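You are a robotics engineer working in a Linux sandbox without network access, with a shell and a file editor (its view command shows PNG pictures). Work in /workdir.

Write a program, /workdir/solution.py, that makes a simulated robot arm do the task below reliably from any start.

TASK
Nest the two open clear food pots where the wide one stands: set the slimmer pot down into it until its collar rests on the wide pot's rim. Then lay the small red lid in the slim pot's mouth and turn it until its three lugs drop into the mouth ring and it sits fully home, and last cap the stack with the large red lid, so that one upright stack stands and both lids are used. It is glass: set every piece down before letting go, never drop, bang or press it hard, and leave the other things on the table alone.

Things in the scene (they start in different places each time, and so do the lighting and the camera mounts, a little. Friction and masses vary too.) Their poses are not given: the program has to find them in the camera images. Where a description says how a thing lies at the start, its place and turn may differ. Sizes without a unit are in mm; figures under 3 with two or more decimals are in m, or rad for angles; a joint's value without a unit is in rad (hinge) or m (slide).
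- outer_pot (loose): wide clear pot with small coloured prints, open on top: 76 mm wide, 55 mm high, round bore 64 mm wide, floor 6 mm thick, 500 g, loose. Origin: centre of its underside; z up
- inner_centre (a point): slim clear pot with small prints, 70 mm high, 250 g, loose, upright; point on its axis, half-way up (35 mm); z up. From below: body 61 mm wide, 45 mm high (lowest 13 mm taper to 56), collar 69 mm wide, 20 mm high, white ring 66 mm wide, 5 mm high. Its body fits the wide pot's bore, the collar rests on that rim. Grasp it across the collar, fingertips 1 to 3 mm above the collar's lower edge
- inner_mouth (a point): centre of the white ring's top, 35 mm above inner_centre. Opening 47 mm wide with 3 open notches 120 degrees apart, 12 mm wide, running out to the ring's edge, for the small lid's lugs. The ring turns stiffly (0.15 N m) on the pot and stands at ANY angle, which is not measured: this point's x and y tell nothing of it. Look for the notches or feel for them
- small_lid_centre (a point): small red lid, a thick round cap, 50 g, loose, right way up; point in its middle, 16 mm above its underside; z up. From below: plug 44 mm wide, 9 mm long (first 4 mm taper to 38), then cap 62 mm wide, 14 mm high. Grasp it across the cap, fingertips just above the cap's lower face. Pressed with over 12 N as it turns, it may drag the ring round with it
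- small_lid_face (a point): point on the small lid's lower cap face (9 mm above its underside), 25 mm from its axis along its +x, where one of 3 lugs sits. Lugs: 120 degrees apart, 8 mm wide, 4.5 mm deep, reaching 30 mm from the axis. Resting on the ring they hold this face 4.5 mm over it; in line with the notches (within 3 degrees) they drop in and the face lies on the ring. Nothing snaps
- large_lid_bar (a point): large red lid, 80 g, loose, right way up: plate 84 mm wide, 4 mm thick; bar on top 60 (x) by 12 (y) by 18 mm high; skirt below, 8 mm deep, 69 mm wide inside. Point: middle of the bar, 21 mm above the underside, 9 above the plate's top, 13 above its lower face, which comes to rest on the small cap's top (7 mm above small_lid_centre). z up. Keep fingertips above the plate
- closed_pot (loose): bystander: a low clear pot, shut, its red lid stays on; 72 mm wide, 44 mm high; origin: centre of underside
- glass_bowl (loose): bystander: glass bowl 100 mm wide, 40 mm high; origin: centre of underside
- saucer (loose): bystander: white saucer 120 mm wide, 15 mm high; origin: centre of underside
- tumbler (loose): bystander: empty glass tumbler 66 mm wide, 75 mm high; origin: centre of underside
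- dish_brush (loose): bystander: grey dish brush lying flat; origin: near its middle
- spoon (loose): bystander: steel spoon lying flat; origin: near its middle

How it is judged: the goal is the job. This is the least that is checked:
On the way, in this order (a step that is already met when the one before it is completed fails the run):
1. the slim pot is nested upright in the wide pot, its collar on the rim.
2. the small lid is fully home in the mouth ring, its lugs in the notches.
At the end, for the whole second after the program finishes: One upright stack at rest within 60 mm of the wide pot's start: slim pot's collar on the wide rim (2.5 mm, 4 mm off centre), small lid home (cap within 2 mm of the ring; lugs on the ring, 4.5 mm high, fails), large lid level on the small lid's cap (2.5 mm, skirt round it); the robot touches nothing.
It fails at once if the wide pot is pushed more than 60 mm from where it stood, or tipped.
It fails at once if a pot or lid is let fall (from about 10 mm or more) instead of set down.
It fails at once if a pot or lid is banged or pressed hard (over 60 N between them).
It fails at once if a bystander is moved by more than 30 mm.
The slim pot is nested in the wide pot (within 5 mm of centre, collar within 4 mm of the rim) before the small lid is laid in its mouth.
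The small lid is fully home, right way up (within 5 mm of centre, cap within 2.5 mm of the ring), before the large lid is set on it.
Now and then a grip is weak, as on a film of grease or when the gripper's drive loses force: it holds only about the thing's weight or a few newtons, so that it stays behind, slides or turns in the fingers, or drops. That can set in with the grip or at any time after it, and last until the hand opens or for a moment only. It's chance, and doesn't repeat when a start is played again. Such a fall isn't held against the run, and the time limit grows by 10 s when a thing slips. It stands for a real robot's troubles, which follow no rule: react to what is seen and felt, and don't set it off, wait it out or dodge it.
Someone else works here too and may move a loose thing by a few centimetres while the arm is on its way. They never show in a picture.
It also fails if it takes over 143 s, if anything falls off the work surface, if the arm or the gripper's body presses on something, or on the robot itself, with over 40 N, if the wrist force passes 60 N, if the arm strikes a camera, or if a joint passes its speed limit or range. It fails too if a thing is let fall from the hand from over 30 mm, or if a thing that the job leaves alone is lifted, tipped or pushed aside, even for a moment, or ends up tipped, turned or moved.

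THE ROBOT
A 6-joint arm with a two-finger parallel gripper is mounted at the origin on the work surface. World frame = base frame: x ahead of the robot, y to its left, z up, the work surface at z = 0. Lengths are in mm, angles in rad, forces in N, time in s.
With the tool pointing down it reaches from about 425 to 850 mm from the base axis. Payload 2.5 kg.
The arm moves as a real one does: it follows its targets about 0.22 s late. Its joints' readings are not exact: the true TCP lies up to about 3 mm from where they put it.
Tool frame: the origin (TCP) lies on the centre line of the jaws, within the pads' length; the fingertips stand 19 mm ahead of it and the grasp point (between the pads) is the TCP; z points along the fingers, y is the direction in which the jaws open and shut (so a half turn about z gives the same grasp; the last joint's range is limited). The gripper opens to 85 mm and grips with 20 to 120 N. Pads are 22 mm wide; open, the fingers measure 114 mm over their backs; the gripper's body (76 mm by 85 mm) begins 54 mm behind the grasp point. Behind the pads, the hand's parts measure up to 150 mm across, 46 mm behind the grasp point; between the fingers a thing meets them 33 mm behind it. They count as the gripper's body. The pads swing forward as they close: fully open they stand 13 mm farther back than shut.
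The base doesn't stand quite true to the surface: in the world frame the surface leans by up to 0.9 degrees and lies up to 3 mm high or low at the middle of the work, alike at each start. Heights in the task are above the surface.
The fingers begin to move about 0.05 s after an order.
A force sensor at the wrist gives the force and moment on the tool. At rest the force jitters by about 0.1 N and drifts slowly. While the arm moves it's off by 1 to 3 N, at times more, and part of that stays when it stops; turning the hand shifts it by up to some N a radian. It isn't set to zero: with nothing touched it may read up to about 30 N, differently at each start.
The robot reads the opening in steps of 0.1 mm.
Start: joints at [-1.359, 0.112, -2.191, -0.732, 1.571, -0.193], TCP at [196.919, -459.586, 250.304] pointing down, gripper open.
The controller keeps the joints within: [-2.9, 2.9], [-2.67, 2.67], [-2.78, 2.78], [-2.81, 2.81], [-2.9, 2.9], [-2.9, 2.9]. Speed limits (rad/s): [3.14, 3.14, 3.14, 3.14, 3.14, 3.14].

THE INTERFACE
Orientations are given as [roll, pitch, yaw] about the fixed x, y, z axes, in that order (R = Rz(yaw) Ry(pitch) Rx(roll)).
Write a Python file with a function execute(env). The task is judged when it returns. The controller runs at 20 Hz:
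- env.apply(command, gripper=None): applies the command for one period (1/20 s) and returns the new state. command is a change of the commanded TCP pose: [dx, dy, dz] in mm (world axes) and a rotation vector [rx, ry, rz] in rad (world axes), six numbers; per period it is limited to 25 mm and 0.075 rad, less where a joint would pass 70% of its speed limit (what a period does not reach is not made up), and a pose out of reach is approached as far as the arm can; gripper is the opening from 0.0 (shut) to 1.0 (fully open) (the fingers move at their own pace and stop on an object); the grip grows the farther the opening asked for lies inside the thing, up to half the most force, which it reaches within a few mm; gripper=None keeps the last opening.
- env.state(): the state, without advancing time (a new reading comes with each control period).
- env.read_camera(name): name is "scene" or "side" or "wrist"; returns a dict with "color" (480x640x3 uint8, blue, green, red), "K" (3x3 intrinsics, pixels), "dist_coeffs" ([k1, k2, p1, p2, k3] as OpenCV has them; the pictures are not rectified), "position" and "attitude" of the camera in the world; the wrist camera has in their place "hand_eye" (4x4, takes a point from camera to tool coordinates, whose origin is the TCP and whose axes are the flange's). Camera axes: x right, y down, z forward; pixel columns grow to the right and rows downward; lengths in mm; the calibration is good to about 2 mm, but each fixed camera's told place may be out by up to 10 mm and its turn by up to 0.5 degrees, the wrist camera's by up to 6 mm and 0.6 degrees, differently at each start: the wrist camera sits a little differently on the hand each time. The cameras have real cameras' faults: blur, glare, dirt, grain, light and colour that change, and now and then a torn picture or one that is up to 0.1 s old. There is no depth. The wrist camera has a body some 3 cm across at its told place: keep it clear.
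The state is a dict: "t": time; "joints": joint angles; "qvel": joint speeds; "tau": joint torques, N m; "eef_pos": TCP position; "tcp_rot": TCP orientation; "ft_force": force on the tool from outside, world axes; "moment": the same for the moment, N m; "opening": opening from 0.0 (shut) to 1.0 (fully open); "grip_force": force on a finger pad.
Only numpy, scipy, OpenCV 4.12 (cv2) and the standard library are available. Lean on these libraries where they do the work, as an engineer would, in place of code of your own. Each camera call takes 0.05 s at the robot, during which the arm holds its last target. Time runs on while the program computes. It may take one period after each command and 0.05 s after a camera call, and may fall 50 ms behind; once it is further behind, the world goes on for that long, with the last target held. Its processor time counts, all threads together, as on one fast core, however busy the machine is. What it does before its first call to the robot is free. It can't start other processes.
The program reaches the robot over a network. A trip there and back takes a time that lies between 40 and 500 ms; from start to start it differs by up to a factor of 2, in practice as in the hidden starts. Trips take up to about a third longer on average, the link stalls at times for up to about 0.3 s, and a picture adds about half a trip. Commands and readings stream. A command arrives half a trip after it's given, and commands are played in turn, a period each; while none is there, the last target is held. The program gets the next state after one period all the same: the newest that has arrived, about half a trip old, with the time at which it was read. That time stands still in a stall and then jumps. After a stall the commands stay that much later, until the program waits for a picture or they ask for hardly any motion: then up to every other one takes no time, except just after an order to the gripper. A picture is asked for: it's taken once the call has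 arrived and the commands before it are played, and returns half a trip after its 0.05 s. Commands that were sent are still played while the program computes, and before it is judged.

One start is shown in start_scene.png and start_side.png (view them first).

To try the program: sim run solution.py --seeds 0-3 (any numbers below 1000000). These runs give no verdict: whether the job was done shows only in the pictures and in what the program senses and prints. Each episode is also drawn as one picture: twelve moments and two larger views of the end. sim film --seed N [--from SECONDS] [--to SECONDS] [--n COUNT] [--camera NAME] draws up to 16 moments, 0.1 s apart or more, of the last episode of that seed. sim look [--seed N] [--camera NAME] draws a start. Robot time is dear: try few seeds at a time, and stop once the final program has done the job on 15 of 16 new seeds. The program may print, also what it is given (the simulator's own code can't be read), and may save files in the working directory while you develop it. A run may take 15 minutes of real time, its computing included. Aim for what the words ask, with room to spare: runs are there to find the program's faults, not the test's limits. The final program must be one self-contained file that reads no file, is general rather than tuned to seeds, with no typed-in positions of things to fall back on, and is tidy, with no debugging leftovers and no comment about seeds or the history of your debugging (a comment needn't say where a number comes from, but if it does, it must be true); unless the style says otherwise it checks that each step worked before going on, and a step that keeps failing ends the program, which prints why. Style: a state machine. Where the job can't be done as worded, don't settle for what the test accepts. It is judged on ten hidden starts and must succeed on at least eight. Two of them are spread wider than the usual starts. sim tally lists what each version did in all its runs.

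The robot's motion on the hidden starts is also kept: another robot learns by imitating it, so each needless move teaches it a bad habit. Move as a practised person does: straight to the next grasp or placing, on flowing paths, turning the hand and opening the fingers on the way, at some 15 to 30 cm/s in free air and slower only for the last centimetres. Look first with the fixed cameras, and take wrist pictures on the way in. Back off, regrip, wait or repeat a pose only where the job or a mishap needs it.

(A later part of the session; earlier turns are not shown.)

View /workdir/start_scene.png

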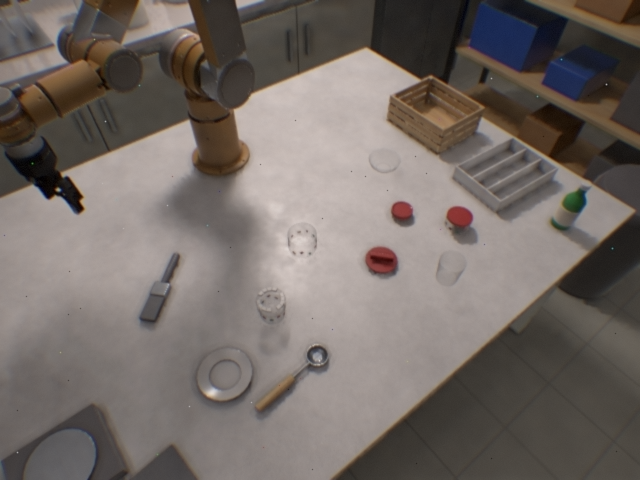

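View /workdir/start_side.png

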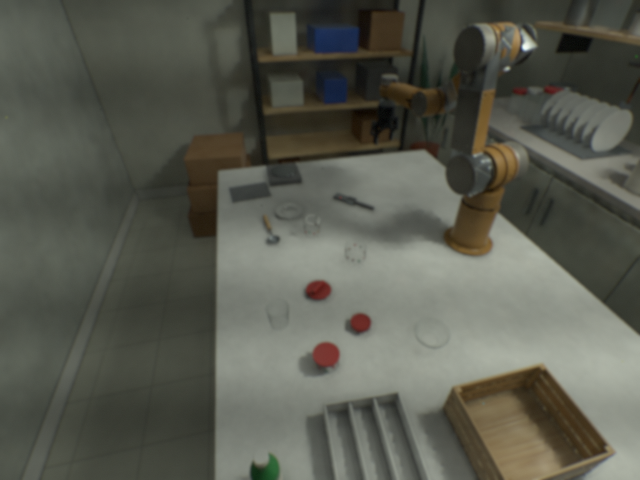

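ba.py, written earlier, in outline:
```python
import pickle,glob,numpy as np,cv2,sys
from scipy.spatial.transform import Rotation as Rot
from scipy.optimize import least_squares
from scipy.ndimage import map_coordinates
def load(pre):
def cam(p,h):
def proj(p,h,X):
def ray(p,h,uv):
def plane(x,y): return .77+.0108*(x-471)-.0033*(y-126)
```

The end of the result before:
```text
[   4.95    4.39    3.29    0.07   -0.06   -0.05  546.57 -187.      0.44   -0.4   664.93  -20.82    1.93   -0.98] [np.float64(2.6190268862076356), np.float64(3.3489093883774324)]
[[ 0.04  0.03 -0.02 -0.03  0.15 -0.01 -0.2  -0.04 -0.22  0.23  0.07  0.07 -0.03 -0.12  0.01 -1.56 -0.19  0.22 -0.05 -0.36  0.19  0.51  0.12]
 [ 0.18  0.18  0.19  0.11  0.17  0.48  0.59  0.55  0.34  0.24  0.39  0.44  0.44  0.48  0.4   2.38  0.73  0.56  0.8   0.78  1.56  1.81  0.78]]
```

```bash
cd /workdir; cat > an7.py <<'E'
from ba import *
w=load('e2'); h=np.load('data/h1.npy')[:6]
a=np.mean([p['u'] for p in w[:11]],0); 
def tool(p,X): return p['after']['eef_pos']+Rot.from_euler('xyz',p['after']['tcp_rot']).apply(X)
im=cv2.resize(np.clip(a[295:440,140:440]*1.8,0,255).astype(np.uint8),None,fx=6,fy=6,interpolation=cv2.INTER_CUBIC)
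for s in(-1,1):
  for y in (42.5,49):
    X=np.array([[11,s*y,-31.5],[11,s*y,6],[-11,s*y,6],[-11,s*y,-31.5]]); uv=proj(w[0],h,tool(w[0],X))
    cv2.polylines(im,[((uv-[140,295]+.5)*6).astype(np.int32)],True,(0,255,255))
# unwrap pots
def unwrap(p,c,r):
    A,Z=np.meshgrid(np.radians(np.arange(0,360,.4)),np.arange(60,0,-.25)); X=np.stack([c[0]+r*np.cos(A),c[1]+r*np.sin(A),Z+1.5],-1)
    uv=proj(p,h,X.reshape(-1,3)).reshape(*A.shape,2).astype(np.float32); u=cv2.remap(p['u'],uv,None,cv2.INTER_CUBIC); u[::40,::6]=0; return np.clip(u*1.6,0,255).astype(np.uint8)
def rect(p,c,z):
    X,Y=np.meshgrid(np.arange(-45,45,.15),np.arange(-45,45,.15)); P=np.stack([c[0]+X,c[1]+Y,X*0+z],-1)
    uv=proj(p,h,P.reshape(-1,3)).reshape(*X.shape,2).astype(np.float32); u=cv2.remap(p['u'],uv,None,cv2.INTER_CUBIC).astype(float); lo,hi=np.percentile(u,[1,99.8]); return np.clip((u-lo)/(hi-lo)*255,0,255).astype(np.uint8)
if __name__=='__main__':
  cv2.imwrite('pics/t0.png',np.vstack([im,np.hstack([rect(w[i],(566,33),56.5) for i in(13,14,15)]),np.hstack([rect(w[i],(556,222),71.5) for i in(17,18,19)])]))
E
python3 an7.py
```

View /workdir/pics/t0.png

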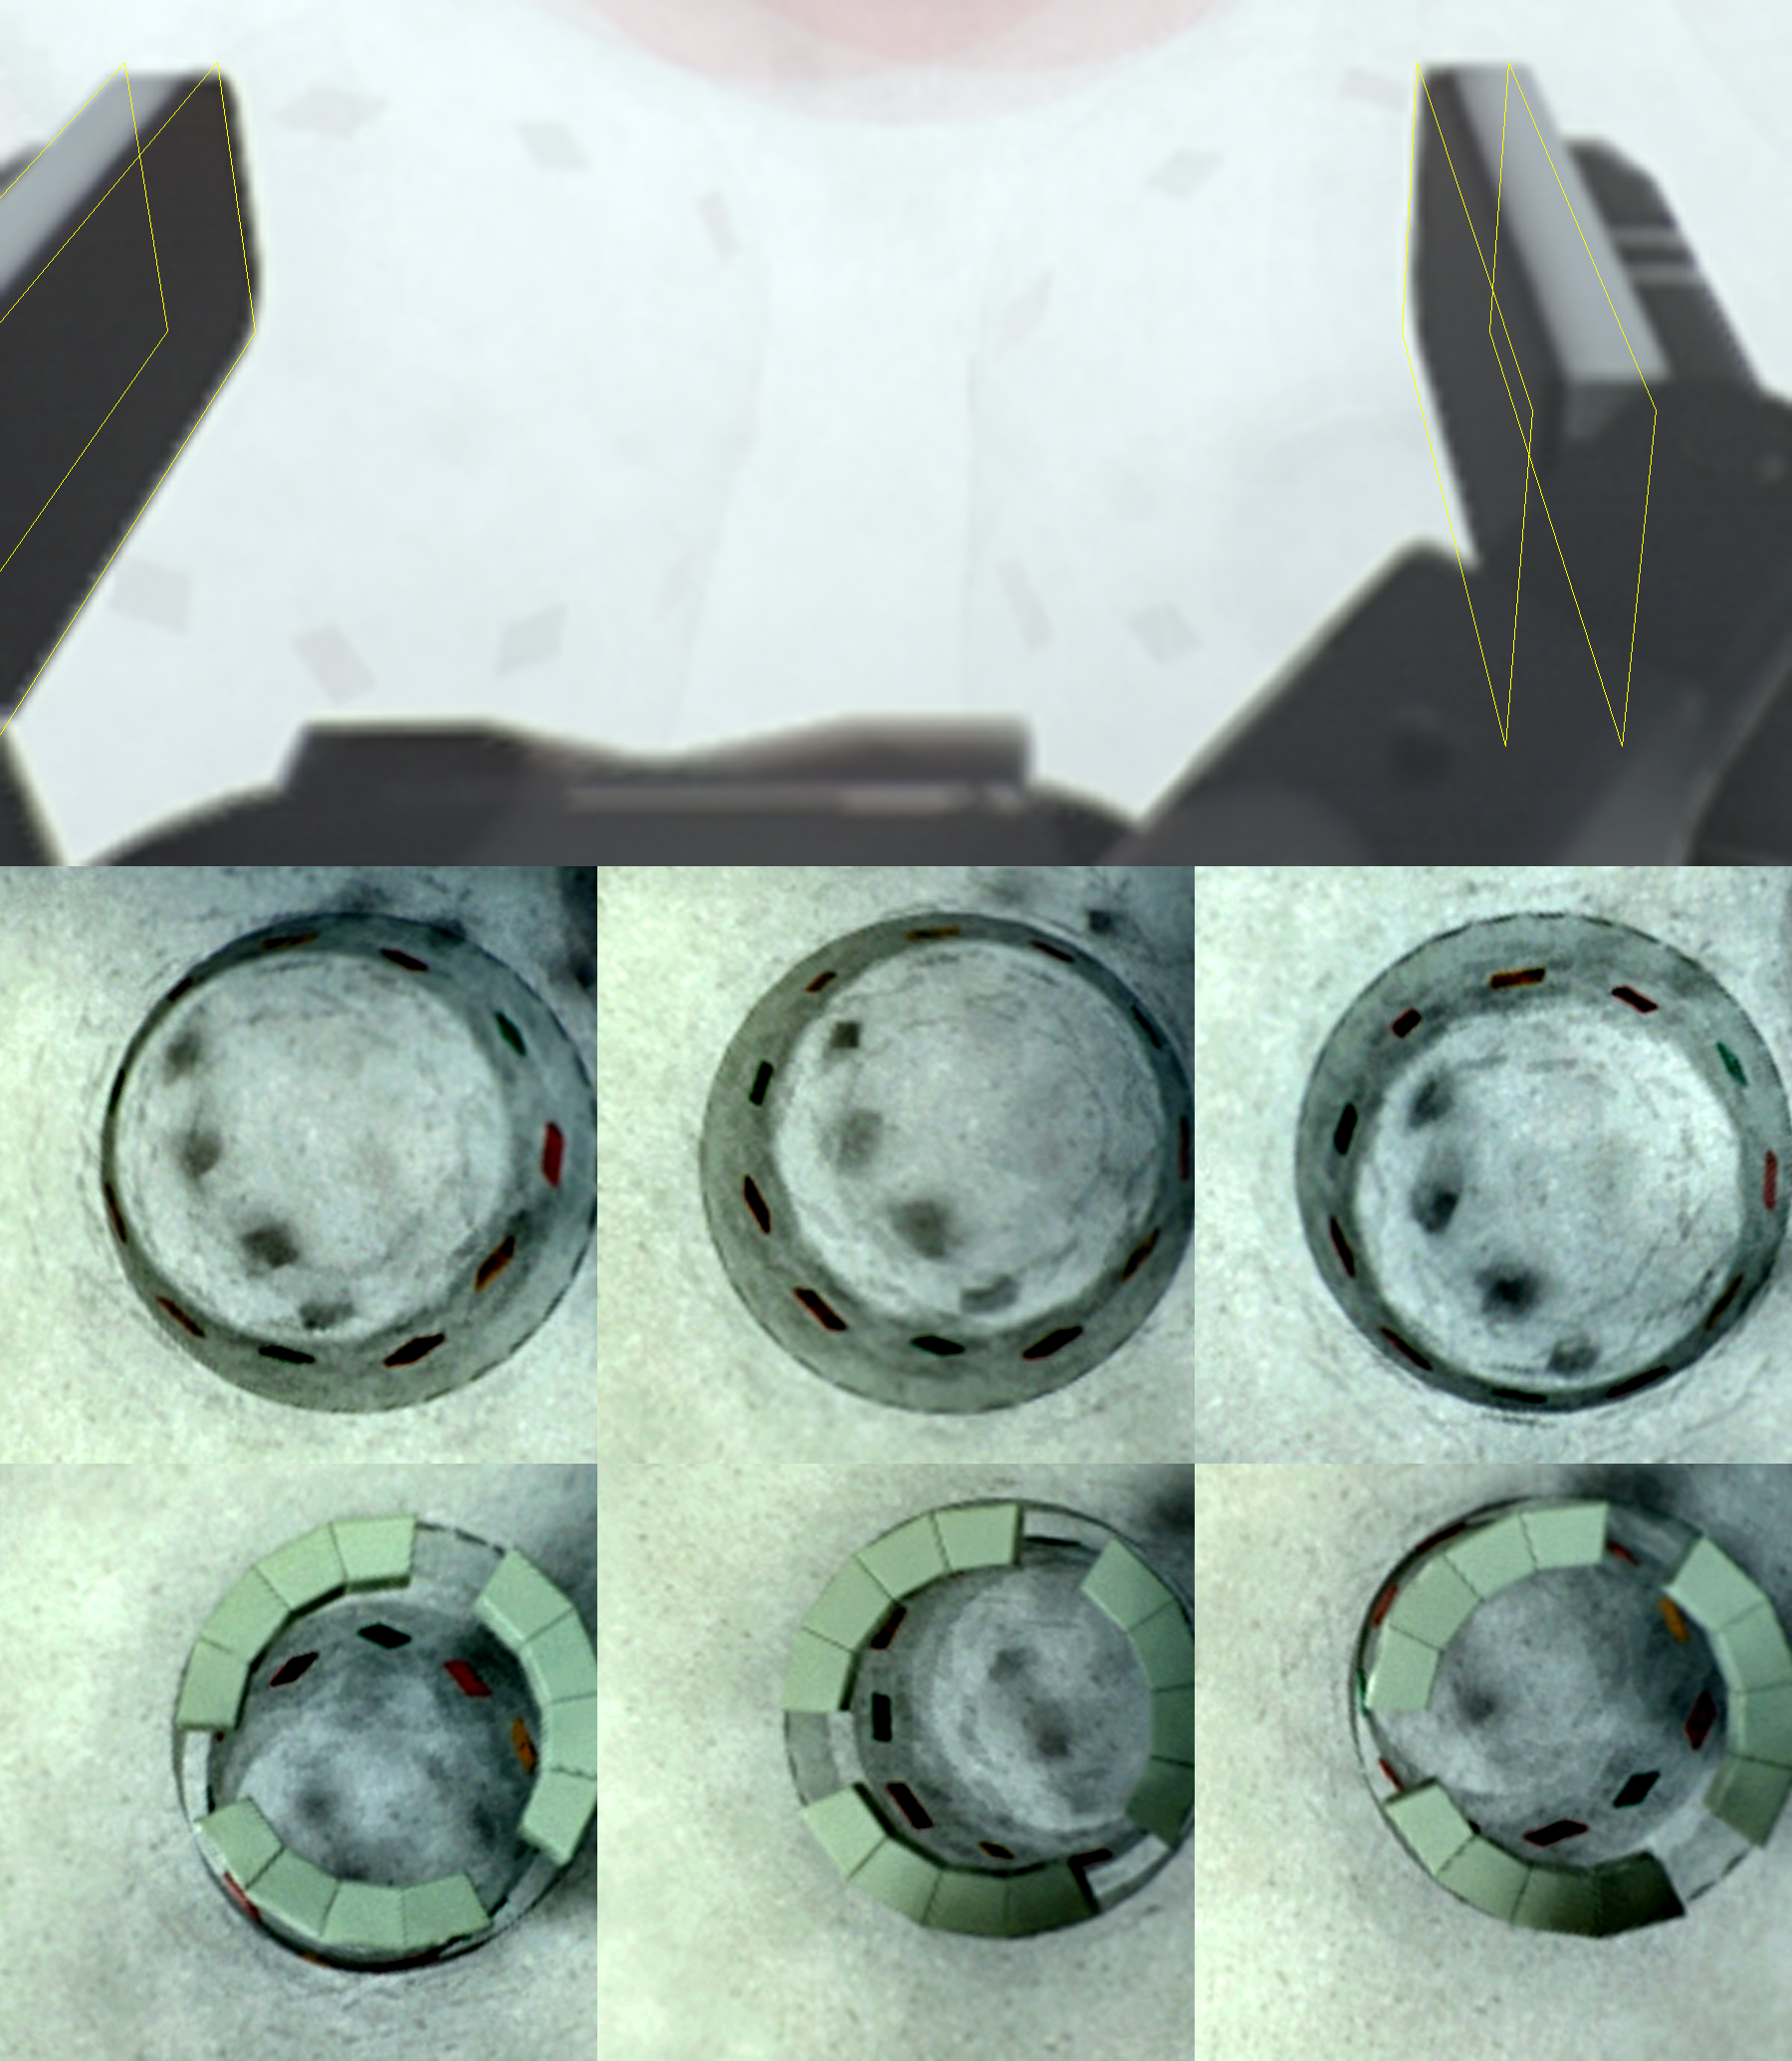

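```bash
cd /workdir; cat > an8.py <<'E'
from an7 import *
w1=load('e1')
cw=(574.2,32.5); cs=(569.5,215.4)
cv2.imwrite('pics/t0.png',np.vstack([np.hstack([unwrap(a,cw,38),unwrap(b,cs,30.5)]) for a,b in [(w[16],w[20]),(w[11],w1[6]),(w1[9],w1[11]),(w[7],w1[3])]]))
E
python3 an8.py
```

View /workdir/pics/t0.png

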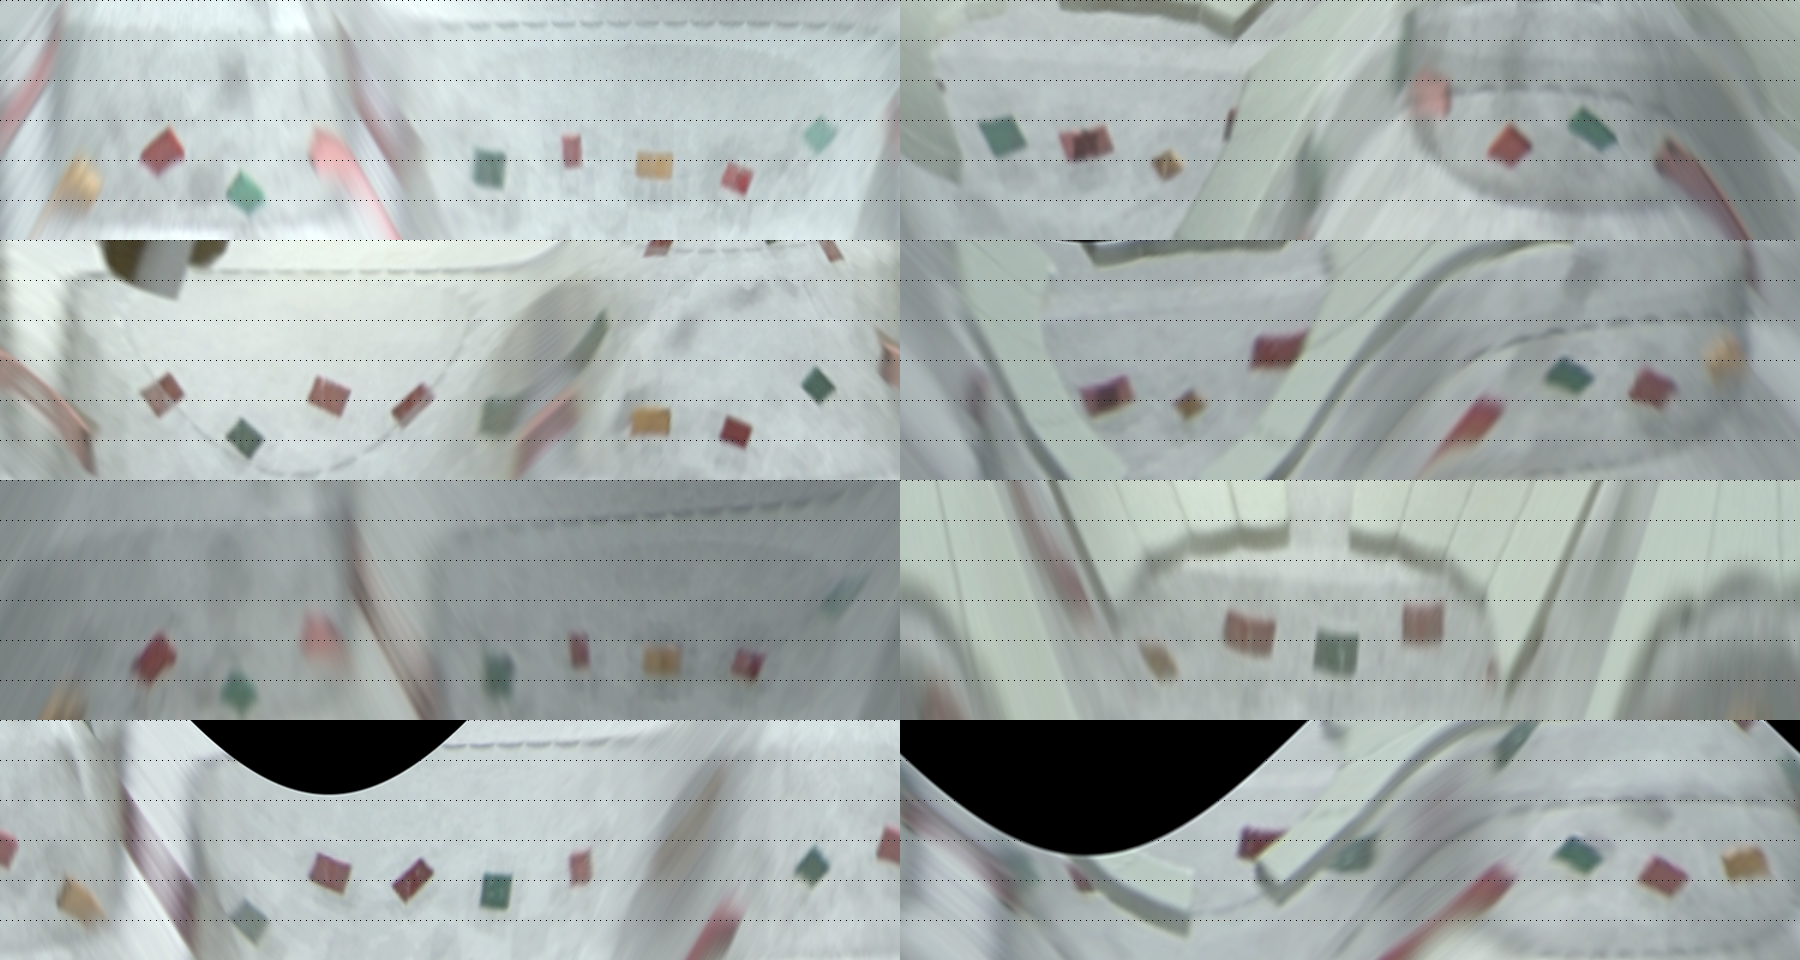

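```bash
cd /workdir; cat > p0.py <<'E'
import itertools
from dataclasses import dataclass

import cv2
import numpy as np
from scipy import ndimage
from scipy.optimize import least_squares
from scipy.spatial.transform import Rotation as Rot

cv2.setNumThreads(1)


def surface(xy):
    return 1.2 + 0.0108 * (xy[0] - 471.0) - 0.0033 * xy[1] + 0.0


class View:
    """An undistorted picture and the pose of the camera that took it."""

    def __init__(self, shot, rot, pos):
        self.K = np.asarray(shot["K"], float)
        self.image = cv2.undistort(shot["color"], self.K, np.asarray(shot["dist_coeffs"], float)).astype(np.float32)
        self.rot, self.pos = rot, np.asarray(pos, float)
        self.grey = np.log(self.image @ np.float32([0.2, 0.55, 0.25]) + 10)
        white = np.median(self.image[120:300:4, 160:480:4].reshape(-1, 3), axis=0)
        blue, green, red = cv2.split(self.image * (white.mean() / white))
        self.redness = (red - green - 1.5 * np.maximum(green - blue, 0)) / (red + green + 10)

    def project(self, points):
        p = (np.asarray(points) - self.pos) @ self.rot @ self.K.T
        return p[..., :2] / p[..., 2:]

    def on_level(self, pixels, z):
        rays = np.c_[pixels, np.ones(len(pixels))] @ np.linalg.inv(self.K).T @ self.rot.T
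        return (self.pos + rays * (z - self.pos[2]) / rays[:, 2:])[:, :2]

    def plan(self, channel, z, corner, step, shape):
        """The channel as seen on the level z; rows run along x and columns along y."""
        to_world = np.c_[[0, step, 0], [step, 0, 0], np.r_[corner, z] - self.pos]
        return cv2.warpPerspective(channel, self.K @ self.rot.T @ to_world, shape[::-1],
                                   flags=cv2.INTER_LINEAR | cv2.WARP_INVERSE_MAP)

def circle(radius, z, n=48):
    a = np.linspace(0, 2 * np.pi, n, endpoint=False)
    return np.c_[radius * np.cos(a), radius * np.sin(a), np.full(n, z)]

def in_reach(xy):
    return (np.hypot(xy[..., 0], xy[..., 1]) > 380) & (np.hypot(xy[..., 0], xy[..., 1]) < 900)

RED = {"small": (31, 9, 23), "large": (42, 6, 12), "closed": (37, 36, 44)}

def red_blobs(view):
    red = cv2.GaussianBlur(view.redness, (0, 0), 0.8)
    _, labels, stats, _ = cv2.connectedComponentsWithStats((red > 0.1).astype(np.uint8))
    blobs = []
    for i in np.flatnonzero((stats[:, 4] > 50) & (stats[:, 4] < 3000)):
        rows, cols = np.nonzero(labels == i)
        strong = red[rows, cols] > 0.45 * np.percentile(red[rows, cols], 70)
        m = cv2.moments(cv2.convexHull(np.c_[cols, rows][strong].astype(np.float32)))
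        if m["m00"] > 30:
            blobs.append((np.array([[m["m10"], m["m01"]]]) / m["m00"], m["m00"]))
    return blobs

def lid_sightings(view, blobs, kind):
    radius, low, high = RED[kind]
    found = []
    for i, (pixel, area) in enumerate(blobs):
        xy = view.on_level(pixel, (low + high) / 2)[0]
        if in_reach(xy):
            outline = view.project(np.r_[circle(radius, low), circle(radius, high)] + np.r_[xy, 0])
            found.append((i, xy, np.log(area / cv2.contourArea(cv2.convexHull(outline.astype(np.float32))))))
    return found

def dots(view):
    smooth = cv2.GaussianBlur(cv2.medianBlur(view.grey, 3), (0, 0), 1.1)
    xx, yy, xy = (cv2.Sobel(smooth, cv2.CV_32F, *d) for d in ((2, 0), (0, 2), (1, 1)))
    spread = np.sqrt((xx - yy) ** 2 / 4 + xy ** 2)
    return (xx + yy) / 2 - spread, (xx + yy) / 2 + spread
E
cat > an9.py <<'E'
from p0 import *
import glob,pickle
np.set_printoptions(suppress=True,precision=2,linewidth=200)
f=sorted(glob.glob('data/g_*')); o=[pickle.load(open(g,'rb')) for g in f]
rows=[]
for x,g in zip(o,f):
    V=[View(x[n],Rot.from_euler('xyz',x[n]['attitude']).as_matrix(),x[n]['position']) for n in['scene','side']]
    print(g)
    B=[red_blobs(v) for v in V]
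    for k in RED:
        a,b=[lid_sightings(v,bb,k) for v,bb in zip(V,B)]
        for i,xy,s in a:
            j=min(b,key=lambda q:np.linalg.norm(q[1]-xy))
            if abs(s)<.17: print('  ',k,xy.round(),round(s,2),(j[1]-xy).round(),round(j[2],2))
    t=[v.plan(dots(v)[0],23,(300,-450),2,(240,460)) for v in V]
    rows.append(np.clip(np.dstack([t[1]*6000,t[0]*3000,t[0]*3000]),0,255).astype(np.uint8))
cv2.imwrite('pics/t0.png',np.vstack([np.hstack(rows[i*4:i*4+4]) for i in range(4)]))
E
python3 an9.py
```

View /workdir/pics/t0.png

```text
data/g_27720.pkl
   small [703. 367.] 0.06 [ 13. -38.] 0.09
   small [ 498. -174.] -0.16 [11. -3.] -0.38
   large [452. 193.] -0.16 [ 6. -2.] -0.18
   closed [472. 172.] -0.02 [-2. 44.] -0.04
data/g_28336.pkl
   small [687. 352.] 0.08 [ 23. -29.] 0.1
   large [ 436. -115.] -0.14 [17.  0.] -0.29
   closed [ 456. -124.] 0.02 [10. 45.] -0.16
data/g_34164.pkl
   small [641. 412.] 0.12 [ 13. -41.] 0.12
   large [570. -92.] -0.04 [10.  7.] -0.38
   closed [651. 391.] -0.17 [ 7. -5.] -0.21
   closed [ 585. -102.] 0.11 [ 2. 54.] -0.26
data/g_35092.pkl
   small [656. 355.] 0.02 [  0. -28.] 0.11
   large [641. -60.] -0.14 [-3.  8.] -0.28
   closed [655. -73.] 0.02 [-12.  55.] -0.15
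data/g_36841.pkl
   small [687. 390.] 0.03 [  8. -32.] 0.15
   large [455. 148.] -0.14 [-0. 10.] -0.29
   closed [474. 130.] 0.0 [-7. 55.] -0.16
data/g_37422.pkl
   small [656. 366.] 0.09 [  1. -33.] 0.14
   small [699.   9.] -0.12 [-4.  5.] -0.37
   large [531. 169.] -0.14 [-6.  4.] -0.24
   closed [549. 150.] 0.01 [-13.  49.] -0.1
data/g_39070.pkl
   small [680. 429.] 0.05 [  2. -34.] 0.11
   small [668. -20.] -0.1 [-6.  2.] -0.39
   large [ 552. -187.] -0.12 [-6.  4.] -0.37
   closed [ 569. -195.] 0.04 [-14.  52.] -0.25
data/g_39527.pkl
   small [652. 423.] 0.13 [ 16. -30.] 0.11
   large [677.  77.] -0.1 [11. 15.] -0.27
   closed [663. 401.] -0.15 [9. 6.] -0.23
   closed [690.  61.] 0.05 [ 2. 61.] -0.13
data/g_40014.pkl
   small [660. 355.] 0.04 [ -2. -23.] 0.15
   large [ 581. -124.] -0.11 [-4.  2.] -0.28
   closed [ 596. -133.] 0.05 [-13.  48.] -0.16
data/g_42548.pkl
   small [681. 371.] 0.1 [ 10. -27.] 0.09
   small [564. 161.] -0.11 [3. 8.] -0.32
   large [609. -64.] -0.1 [3. 8.] -0.32
   closed [623. -76.] 0.06 [-6. 55.] -0.19
data/g_49983.pkl
   small [669. 382.] 0.02 [ 18. -38.] 0.09
   large [ 503. -275.] -0.08 [15.  8.] -0.35
   closed [ 521. -279.] 0.08 [ 7. 54.] -0.23
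data/g_51998.pkl
   small [623. 356.] 0.04 [-15. -72.] 1.08
   large [560. 258.] -0.17 [47. 20.] 0.62
   closed [577. 236.] -0.02 [36. 65.] 0.76
data/g_52355.pkl
   small [662. 379.] 0.02 [ 23. -34.] 0.06
   closed [578. 197.] -0.03 [ 8. 49.] -0.13
data/g_52866.pkl
   small [704. 346.] 0.05 [  7. -33.] 0.14
   small [ 580. -282.] -0.15 [-4. -7.] -0.38
   large [522. 251.] -0.14 [-2.  7.] -0.19
   closed [540. 229.] 0.01 [-10.  53.] -0.05
data/g_56530.pkl
   small [656. 384.] 0.07 [  3. -35.] 0.11
   large [606.  -1.] -0.12 [-4. -4.] -0.25
   closed [621. -14.] 0.04 [-13.  42.] -0.12
data/g_70152.pkl
   small [650. 355.] -0.01 [-14. -33.] 0.09
   closed [569. 163.] -0.05 [-29.  45.] -0.05
```

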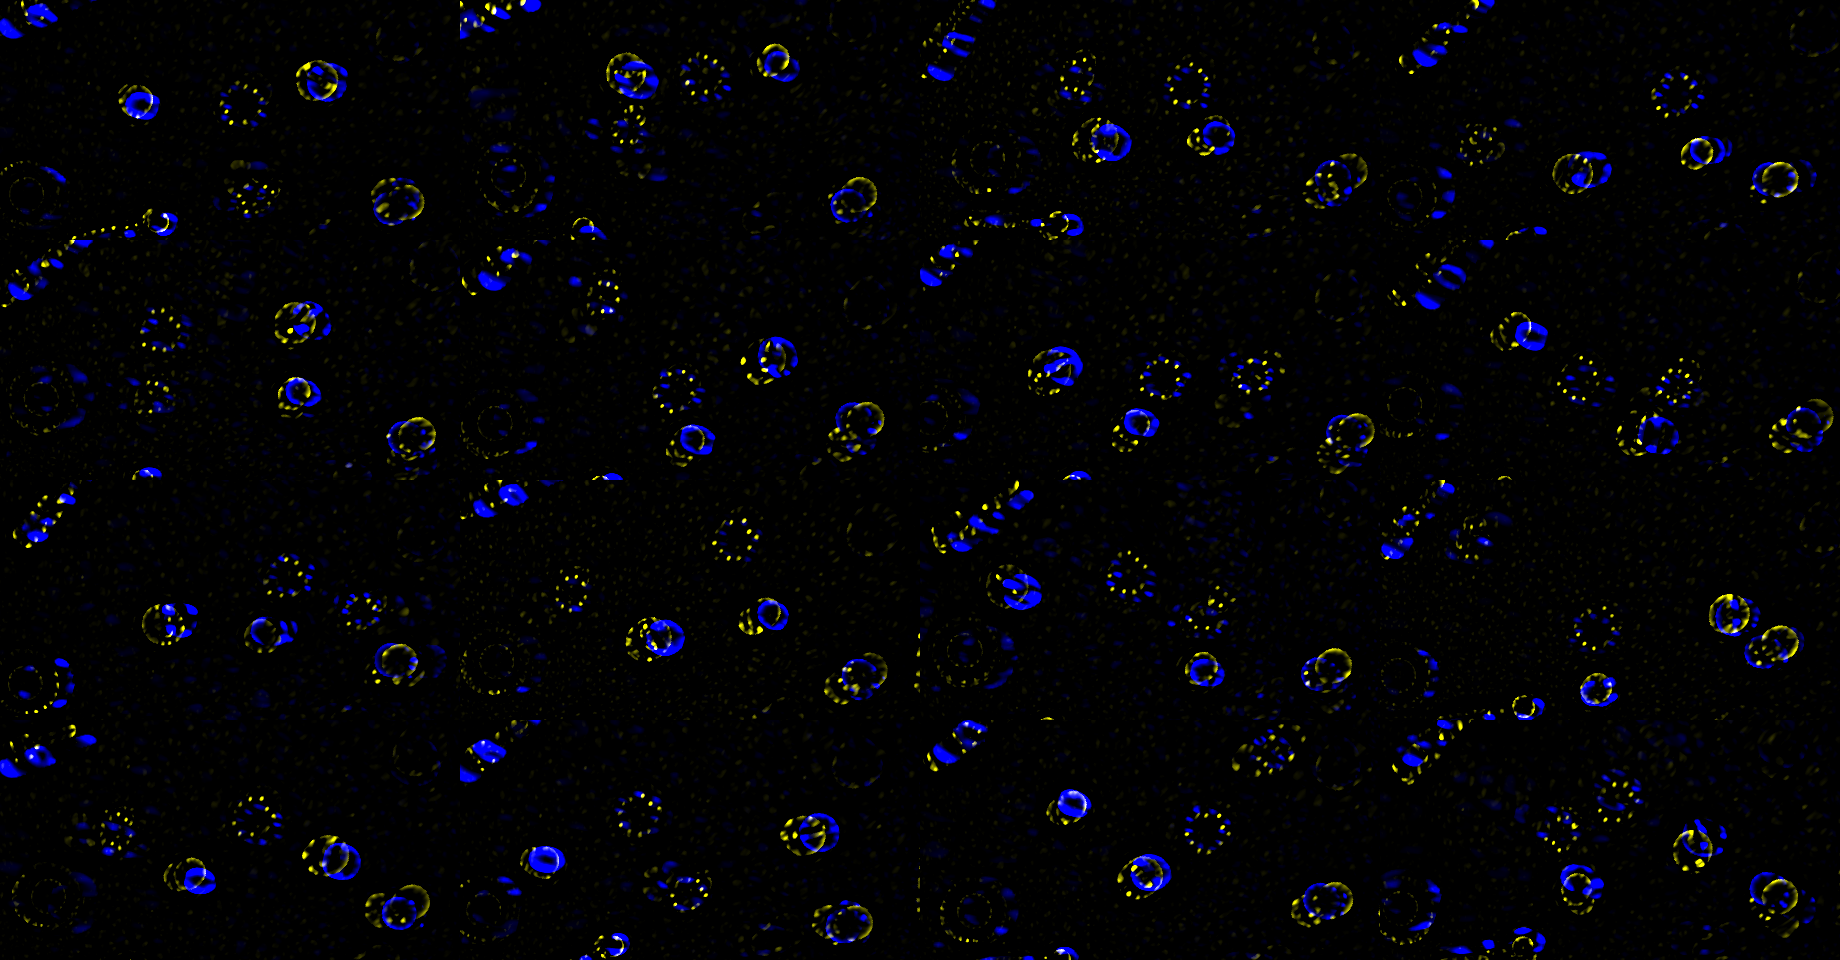

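```bash
cd /workdir; python3 - <<'E'
s=open('p0.py').read()
s=s[:s.index('RED = {')]
s=s.replace("self.redness = (red - green - 1.5 * np.maximum(green - blue, 0)) / (red + green + 10)","self.red = red - green - 1.5 * np.maximum(green - blue, 0)\n        self.redness = self.red / (red + green + 10)")
s+='''
RED = {"small": (31, 9, 23), "large": (42, 7, 12), "closed": (36, 38, 44)}
PRINTS = {"wide": (38, 20), "slim": (30.5, 26)}

def red_blobs(view):
    red = cv2.GaussianBlur(view.red, (0, 0), 0.8)
    _, labels, stats, _ = cv2.connectedComponentsWithStats((cv2.blur(view.redness, (3, 3)) > 0.07).astype(np.uint8))
    blobs = []
    for i in np.flatnonzero((stats[:, 4] > 50) & (stats[:, 4] < 3000)):
        rows, cols = np.nonzero(labels == i)
        strong = red[rows, cols] > 0.4 * np.percentile(red[rows, cols], 70)
        hull = cv2.convexHull(np.c_[cols, rows][strong].astype(np.float32))
        m = cv2.moments(hull)
        if m["m00"] > 30:
            blobs.append((np.array([[m["m10"], m["m01"]]]) / m["m00"], m["m00"] + cv2.arcLength(hull, True) / 3))
    return blobs

def lid_sightings(view, blobs, kind):
    radius, low, high = RED[kind]
    found = []
    for i, (pixel, area) in enumerate(blobs):
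        xy = view.on_level(pixel, (low + high) / 2)[0]
        if in_reach(xy):
            outline = view.project(np.r_[circle(radius, low), circle(radius, high)] + np.r_[xy, 0])
            found.append((i, xy, np.log(area / cv2.contourArea(cv2.convexHull(outline.astype(np.float32))))))
    return found

CORNER, STEP, SHAPE = np.array([240.0, -540.0]), 3.0, (220, 360)

def pot_maps(view):
    grey = cv2.medianBlur(view.grey, 3)
    smooth = cv2.GaussianBlur(grey, (0, 0), 1.1)
    xx, yy, xy = (cv2.Sobel(smooth, cv2.CV_32F, *d) for d in ((2, 0), (0, 2), (1, 1)))
    mean, spread = (xx + yy) / 2, np.sqrt((xx - yy) ** 2 / 4 + xy ** 2)
    ground = cv2.medianBlur((grey * 45).astype(np.uint8), 41) / np.float32(45)
    solid = cv2.morphologyEx(((grey < ground - 0.33) | (view.redness > 0.08)).astype(np.uint8), cv2.MORPH_OPEN, np.ones((4, 4)))
    free = 1 - cv2.dilate(solid, np.ones((9, 9)))
    dots = np.maximum(mean - spread, 0) * free
    lines = (np.abs(mean) + spread) * free
    unit = np.median(view.plan(lines, 0, CORNER, STEP, SHAPE))
    def around(channel, radius, z):
        plan = cv2.dilate(view.plan(channel, z, CORNER, STEP, SHAPE), cv2.getStructuringElement(cv2.MORPH_CROSS, (3, 3)))
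        shifts = np.rint(circle(radius, 0, 33)[:, :2] / STEP).astype(int)
        return np.array([np.roll(plan, -s, (0, 1)) for s in shifts])
    out = {}
    for kind, (radius, z) in PRINTS.items():
        band = around(dots, radius, z).reshape(11, 3, *SHAPE).max(1)
        out[kind] = np.sort(band, 0)[2:7].mean(0)
    out["ring"] = np.median(around(lines, 28, 68), 0)
    out["unit"] = unit
    return out
'''
open('p0.py','w').write(s)
E
cat > an9.py <<'E'
from p0 import *
import glob,pickle,time
np.set_printoptions(suppress=True,precision=2,linewidth=200)
f=sorted(glob.glob('data/g_*')); o=[pickle.load(open(g,'rb')) for g in f]
rows=[]
for x,g in zip(o,f):
    t=time.time()
    V=[View(x[n],Rot.from_euler('xyz',x[n]['attitude']).as_matrix(),x[n]['position']) for n in['scene','side']]
    B=[red_blobs(v) for v in V]; M=[pot_maps(v) for v in V]
    print(g,time.time()-t,[round(m['unit']*1000,1) for m in M])
    for k in RED:
        a,b=[lid_sightings(v,bb,k) for v,bb in zip(V,B)]
        for i,xy,s in a:
            j=min(b,key=lambda q:np.linalg.norm(q[1]-xy))
            if abs(s)<.2 and np.linalg.norm(j[1]-xy)<26: print('  ',k,xy.round(),round(s,2),(j[1]-xy).round(),round(j[2],2),end='')
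    print()
    D=lambda a:cv2.dilate(a,np.ones((9,9)))
    S=np.maximum(M[0]['wide'],M[0]['slim'])+D(np.maximum(M[1]['wide'],M[1]['slim']))
    rows.append(np.clip(np.dstack([M[0]['ring']*1500,M[0]['wide']*5000,M[0]['slim']*5000]),0,255).astype(np.uint8))
    for i in range(4):
        k=np.unravel_index(S.argmax(),S.shape); print('     ',CORNER+STEP*np.array(k),round(S[k]*1000),[[round(D(m[q])[k]*1000) for q in('wide','slim','ring')] for m in M]); cv2.circle(S,(int(k[1]),int(k[0])),24,0,-1)
cv2.imwrite('pics/t0.png',np.vstack([np.hstack(rows[i*4:i*4+4]) for i in range(4)]))
E
python3 an9.py
```

```text
data/g_27720.pkl 0.24581098556518555 [np.float32(5.3), np.float32(2.5)]
   small [ 497. -173.] -0.05 [11. -5.] -0.14   large [451. 194.] -0.01 [ 7. -2.] -0.03   closed [711. 345.] -0.04 [ 6. -1.] -0.08
      [696.  57.] 64 [[23, 45, 111], [13, 20, 43]]
      [507.  33.] 64 [[45, 25, 45], [19, 11, 23]]
      [ 780. -225.] 13 [[7, 9, 118], [3, 3, 39]]
      [ 669. -423.] 12 [[12, 11, 123], [0, 0, 34]]
data/g_28336.pkl 0.20487451553344727 [np.float32(6.0), np.float32(6.2)]
   small [413. 181.] -0.11 [16.  4.] -0.09   large [ 436. -116.] -0.02 [17.  1.] -0.1   closed [697. 332.] -0.03 [15.  6.] -0.05
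      [450.  39.] 67 [[46, 25, 51], [21, 14, 28]]
      [ 552. -117.] 64 [[40, 58, 208], [6, 5, 62]]
      [ 792. -210.] 29 [[3, 1, 9], [27, 11, 121]]
      [ 651. -354.] 21 [[12, 15, 122], [2, 6, 14]]
data/g_34164.pkl 0.27427220344543457 [np.float32(8.0), np.float32(4.5)]
   small [558. 141.] -0.06 [10. -1.] -0.16   large [570. -91.] 0.04 [9. 7.] -0.11   closed [650. 392.] -0.01 [ 7. -5.] -0.05
      [465.  87.] 95 [[68, 28, 48], [27, 18, 25]]
      [ 453. -138.] 87 [[25, 69, 144], [12, 18, 52]]
      [ 378. -411.] 31 [[12, 31, 115], [0, 0, 7]]
      [ 297. -375.] 16 [[11, 14, 22], [1, 1, 7]]
data/g_35092.pkl 0.2628059387207031 [np.float32(5.4), np.float32(4.3)]
   small [604. 188.] -0.09 [-6.  8.] -0.17   large [641. -60.] -0.02 [-4.  8.] -0.04   closed [667. 334.] -0.04 [-7.  9.] -0.06
      [489. 138.] 74 [[37, 19, 44], [37, 18, 34]]
      [ 597. -255.] 47 [[23, 43, 129], [4, 4, 31]]
      [ 771. -132.] 25 [[3, 2, 9], [2, 23, 125]]
      [ 678. -342.] 17 [[5, 4, 51], [12, 10, 34]]
data/g_36841.pkl 0.19382309913635254 [np.float32(7.3), np.float32(5.5)]
   small [601. 143.] -0.11 [1. 3.] -0.16   large [454. 149.] -0.01 [0. 9.] -0.07   closed [696. 370.] -0.07 [1. 3.] -0.04
      [ 480. -132.] 70 [[49, 30, 63], [21, 13, 22]]
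      [ 615. -147.] 50 [[22, 40, 106], [9, 10, 49]]
      [ 618. -369.] 17 [[7, 13, 104], [1, 4, 13]]
      [780. 249.] 16 [[5, 8, 46], [5, 8, 28]]
data/g_37422.pkl 0.2072923183441162 [np.float32(5.6), np.float32(5.1)]
   small [698.  10.] -0.06 [-3.  2.] -0.17   large [531. 169.] -0.01 [-5.  3.] -0.07   closed [666. 346.] -0.03 [-5.  3.] -0.04
      [ 414. -165.] 84 [[22, 70, 139], [5, 14, 92]]
      [600. -21.] 82 [[55, 28, 82], [27, 13, 27]]
      [510. 510.] 18 [[3, 16, 90], [1, 2, 10]]
      [654. 513.] 15 [[6, 10, 121], [4, 5, 45]]
data/g_39070.pkl 0.2046968936920166 [np.float32(5.9), np.float32(5.0)]
   small [667. -20.] -0.06 [-5. -0.] -0.17   large [ 551. -186.] -0.02 [-7.  2.] -0.09   closed [689. 406.] -0.05 [-4.  3.] -0.08
      [573. 213.] 110 [[35, 71, 131], [23, 39, 70]]
      [573.  30.] 100 [[67, 41, 83], [34, 23, 33]]
      [723. 501.] 20 [[3, 18, 107], [1, 2, 33]]
      [768. 246.] 17 [[4, 11, 52], [4, 6, 29]]
data/g_39527.pkl 0.19876766204833984 [np.float32(5.4), np.float32(4.7)]
   small [ 470. -178.] -0.09 [16. 19.] -0.22   large [677.  79.] 0.03 [11. 14.] -0.14   closed [661. 403.] -0.0 [10.  5.] -0.06
      [594. 141.] 102 [[33, 73, 161], [11, 29, 46]]
      [576. -51.] 74 [[57, 28, 81], [17, 8, 30]]
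      [ 357. -348.] 29 [[3, 29, 122], [0, 0, 9]]
      [423. 522.] 18 [[4, 17, 130], [1, 1, 12]]
data/g_40014.pkl 0.19021391868591309 [np.float32(5.3), np.float32(5.3)]
   small [660. 355.] 0.19 [ -1. -25.] 0.23   small [605.  73.] -0.03 [-5.  5.] -0.12   large [ 581. -124.] -0.01 [-3.  1.] 0.02   closed [670. 334.] -0.03 [-8. 12.] -0.03
      [567. 273.] 77 [[16, 31, 142], [27, 46, 99]]
      [495. 120.] 68 [[38, 19, 38], [31, 21, 29]]
      [ 831. -105.] 35 [[2, 2, 8], [12, 34, 83]]
      [ 720. -345.] 22 [[4, 3, 59], [19, 11, 86]]
data/g_42548.pkl 0.20008516311645508 [np.float32(8.3), np.float32(1.4)]
   small [562. 162.] -0.06 [4. 7.] -0.2   large [608. -64.] 0.02 [3. 8.] -0.17   closed [690. 352.] -0.0 [3. 9.] -0.07
      [ 528. -231.] 86 [[29, 75, 123], [3, 11, 18]]
      [414. 102.] 80 [[66, 37, 78], [14, 13, 11]]
      [300. 513.] 28 [[9, 28, 113], [0, 0, 2]]
      [390. 498.] 27 [[8, 27, 120], [0, 0, 2]]
data/g_49983.pkl 0.1983013153076172 [np.float32(5.7), np.float32(7.5)]
   small [672. 116.] -0.06 [11. -1.] -0.18   large [ 503. -275.] 0.01 [15.  7.] -0.09   closed [679. 362.] -0.07 [11. -3.] -0.09
      [486. -36.] 79 [[54, 24, 56], [25, 9, 34]]
      [570. 117.] 60 [[19, 43, 143], [13, 17, 49]]
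      [ 654. -291.] 16 [[6, 5, 36], [8, 10, 39]]
      [750. 231.] 16 [[4, 7, 28], [7, 9, 22]]
data/g_51998.pkl 0.19454121589660645 [np.float32(8.3), np.float32(2.0)]
   small [715. -15.] -0.06 [ 12. -11.] -0.21
      [594. -18.] 61 [[45, 22, 56], [19, 14, 19]]
      [ 426. -270.] 47 [[25, 37, 132], [10, 10, 64]]
      [ 681. -387.] 20 [[10, 8, 95], [10, 1, 8]]
      [804. 231.] 13 [[6, 9, 47], [1, 4, 27]]
data/g_52355.pkl 0.20154094696044922 [np.float32(5.1), np.float32(4.6)]
   small [601. -67.] -0.1 [19.  7.] -0.17   large [562. 217.] -0.02 [17.  5.] -0.1   closed [672. 359.] -0.08 [16.  2.] -0.09
      [492.  57.] 73 [[52, 21, 54], [21, 11, 24]]
      [ 522. -216.] 56 [[32, 42, 94], [10, 13, 35]]
      [276. 510.] 16 [[3, 13, 80], [4, 1, 9]]
      [666. 501.] 16 [[2, 7, 110], [8, 8, 32]]
data/g_52866.pkl 0.1937882900238037 [np.float32(5.3), np.float32(5.1)]
   small [ 580. -282.] -0.05 [ -4. -10.] -0.09   large [522. 252.] -0.01 [-1.  6.] -0.04   closed [713. 327.] -0.05 [-1.  4.] -0.01
      [651.   3.] 77 [[25, 55, 129], [16, 22, 62]]
      [489. -90.] 68 [[44, 22, 62], [24, 14, 24]]
      [327. 510.] 26 [[10, 25, 108], [1, 1, 8]]
      [ 402. -438.] 24 [[1, 10, 117], [2, 14, 23]]
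data/g_56530.pkl 0.19400620460510254 [np.float32(5.6), np.float32(4.8)]
   small [ 468. -147.] -0.09 [-6. -5.] -0.2   large [606.   0.] 0.0 [-4. -5.] -0.06   closed [666. 364.] -0.06 [-4.  1.] -0.03
      [522. 126.] 89 [[60, 34, 63], [29, 22, 36]]
      [372. 258.] 62 [[19, 37, 85], [21, 25, 64]]
      [ 804. -189.] 23 [[2, 1, 21], [22, 5, 62]]
      [345. 507.] 20 [[10, 18, 90], [2, 1, 8]]
data/g_70152.pkl 0.19879722595214844 [np.float32(5.1), np.float32(4.9)]
   small [633. -55.] -0.1 [-19. -10.] -0.17   large [550. 184.] -0.07 [-22.  -1.] -0.02   closed [661. 335.] -0.09 [-20.   2.] -0.06
      [528. -90.] 82 [[21, 68, 158], [13, 15, 64]]
      [462.  27.] 64 [[50, 26, 52], [12, 14, 27]]
      [585. 504.] 27 [[16, 10, 141], [3, 10, 13]]
      [ 672. -372.] 15 [[3, 5, 67], [10, 8, 33]]
```

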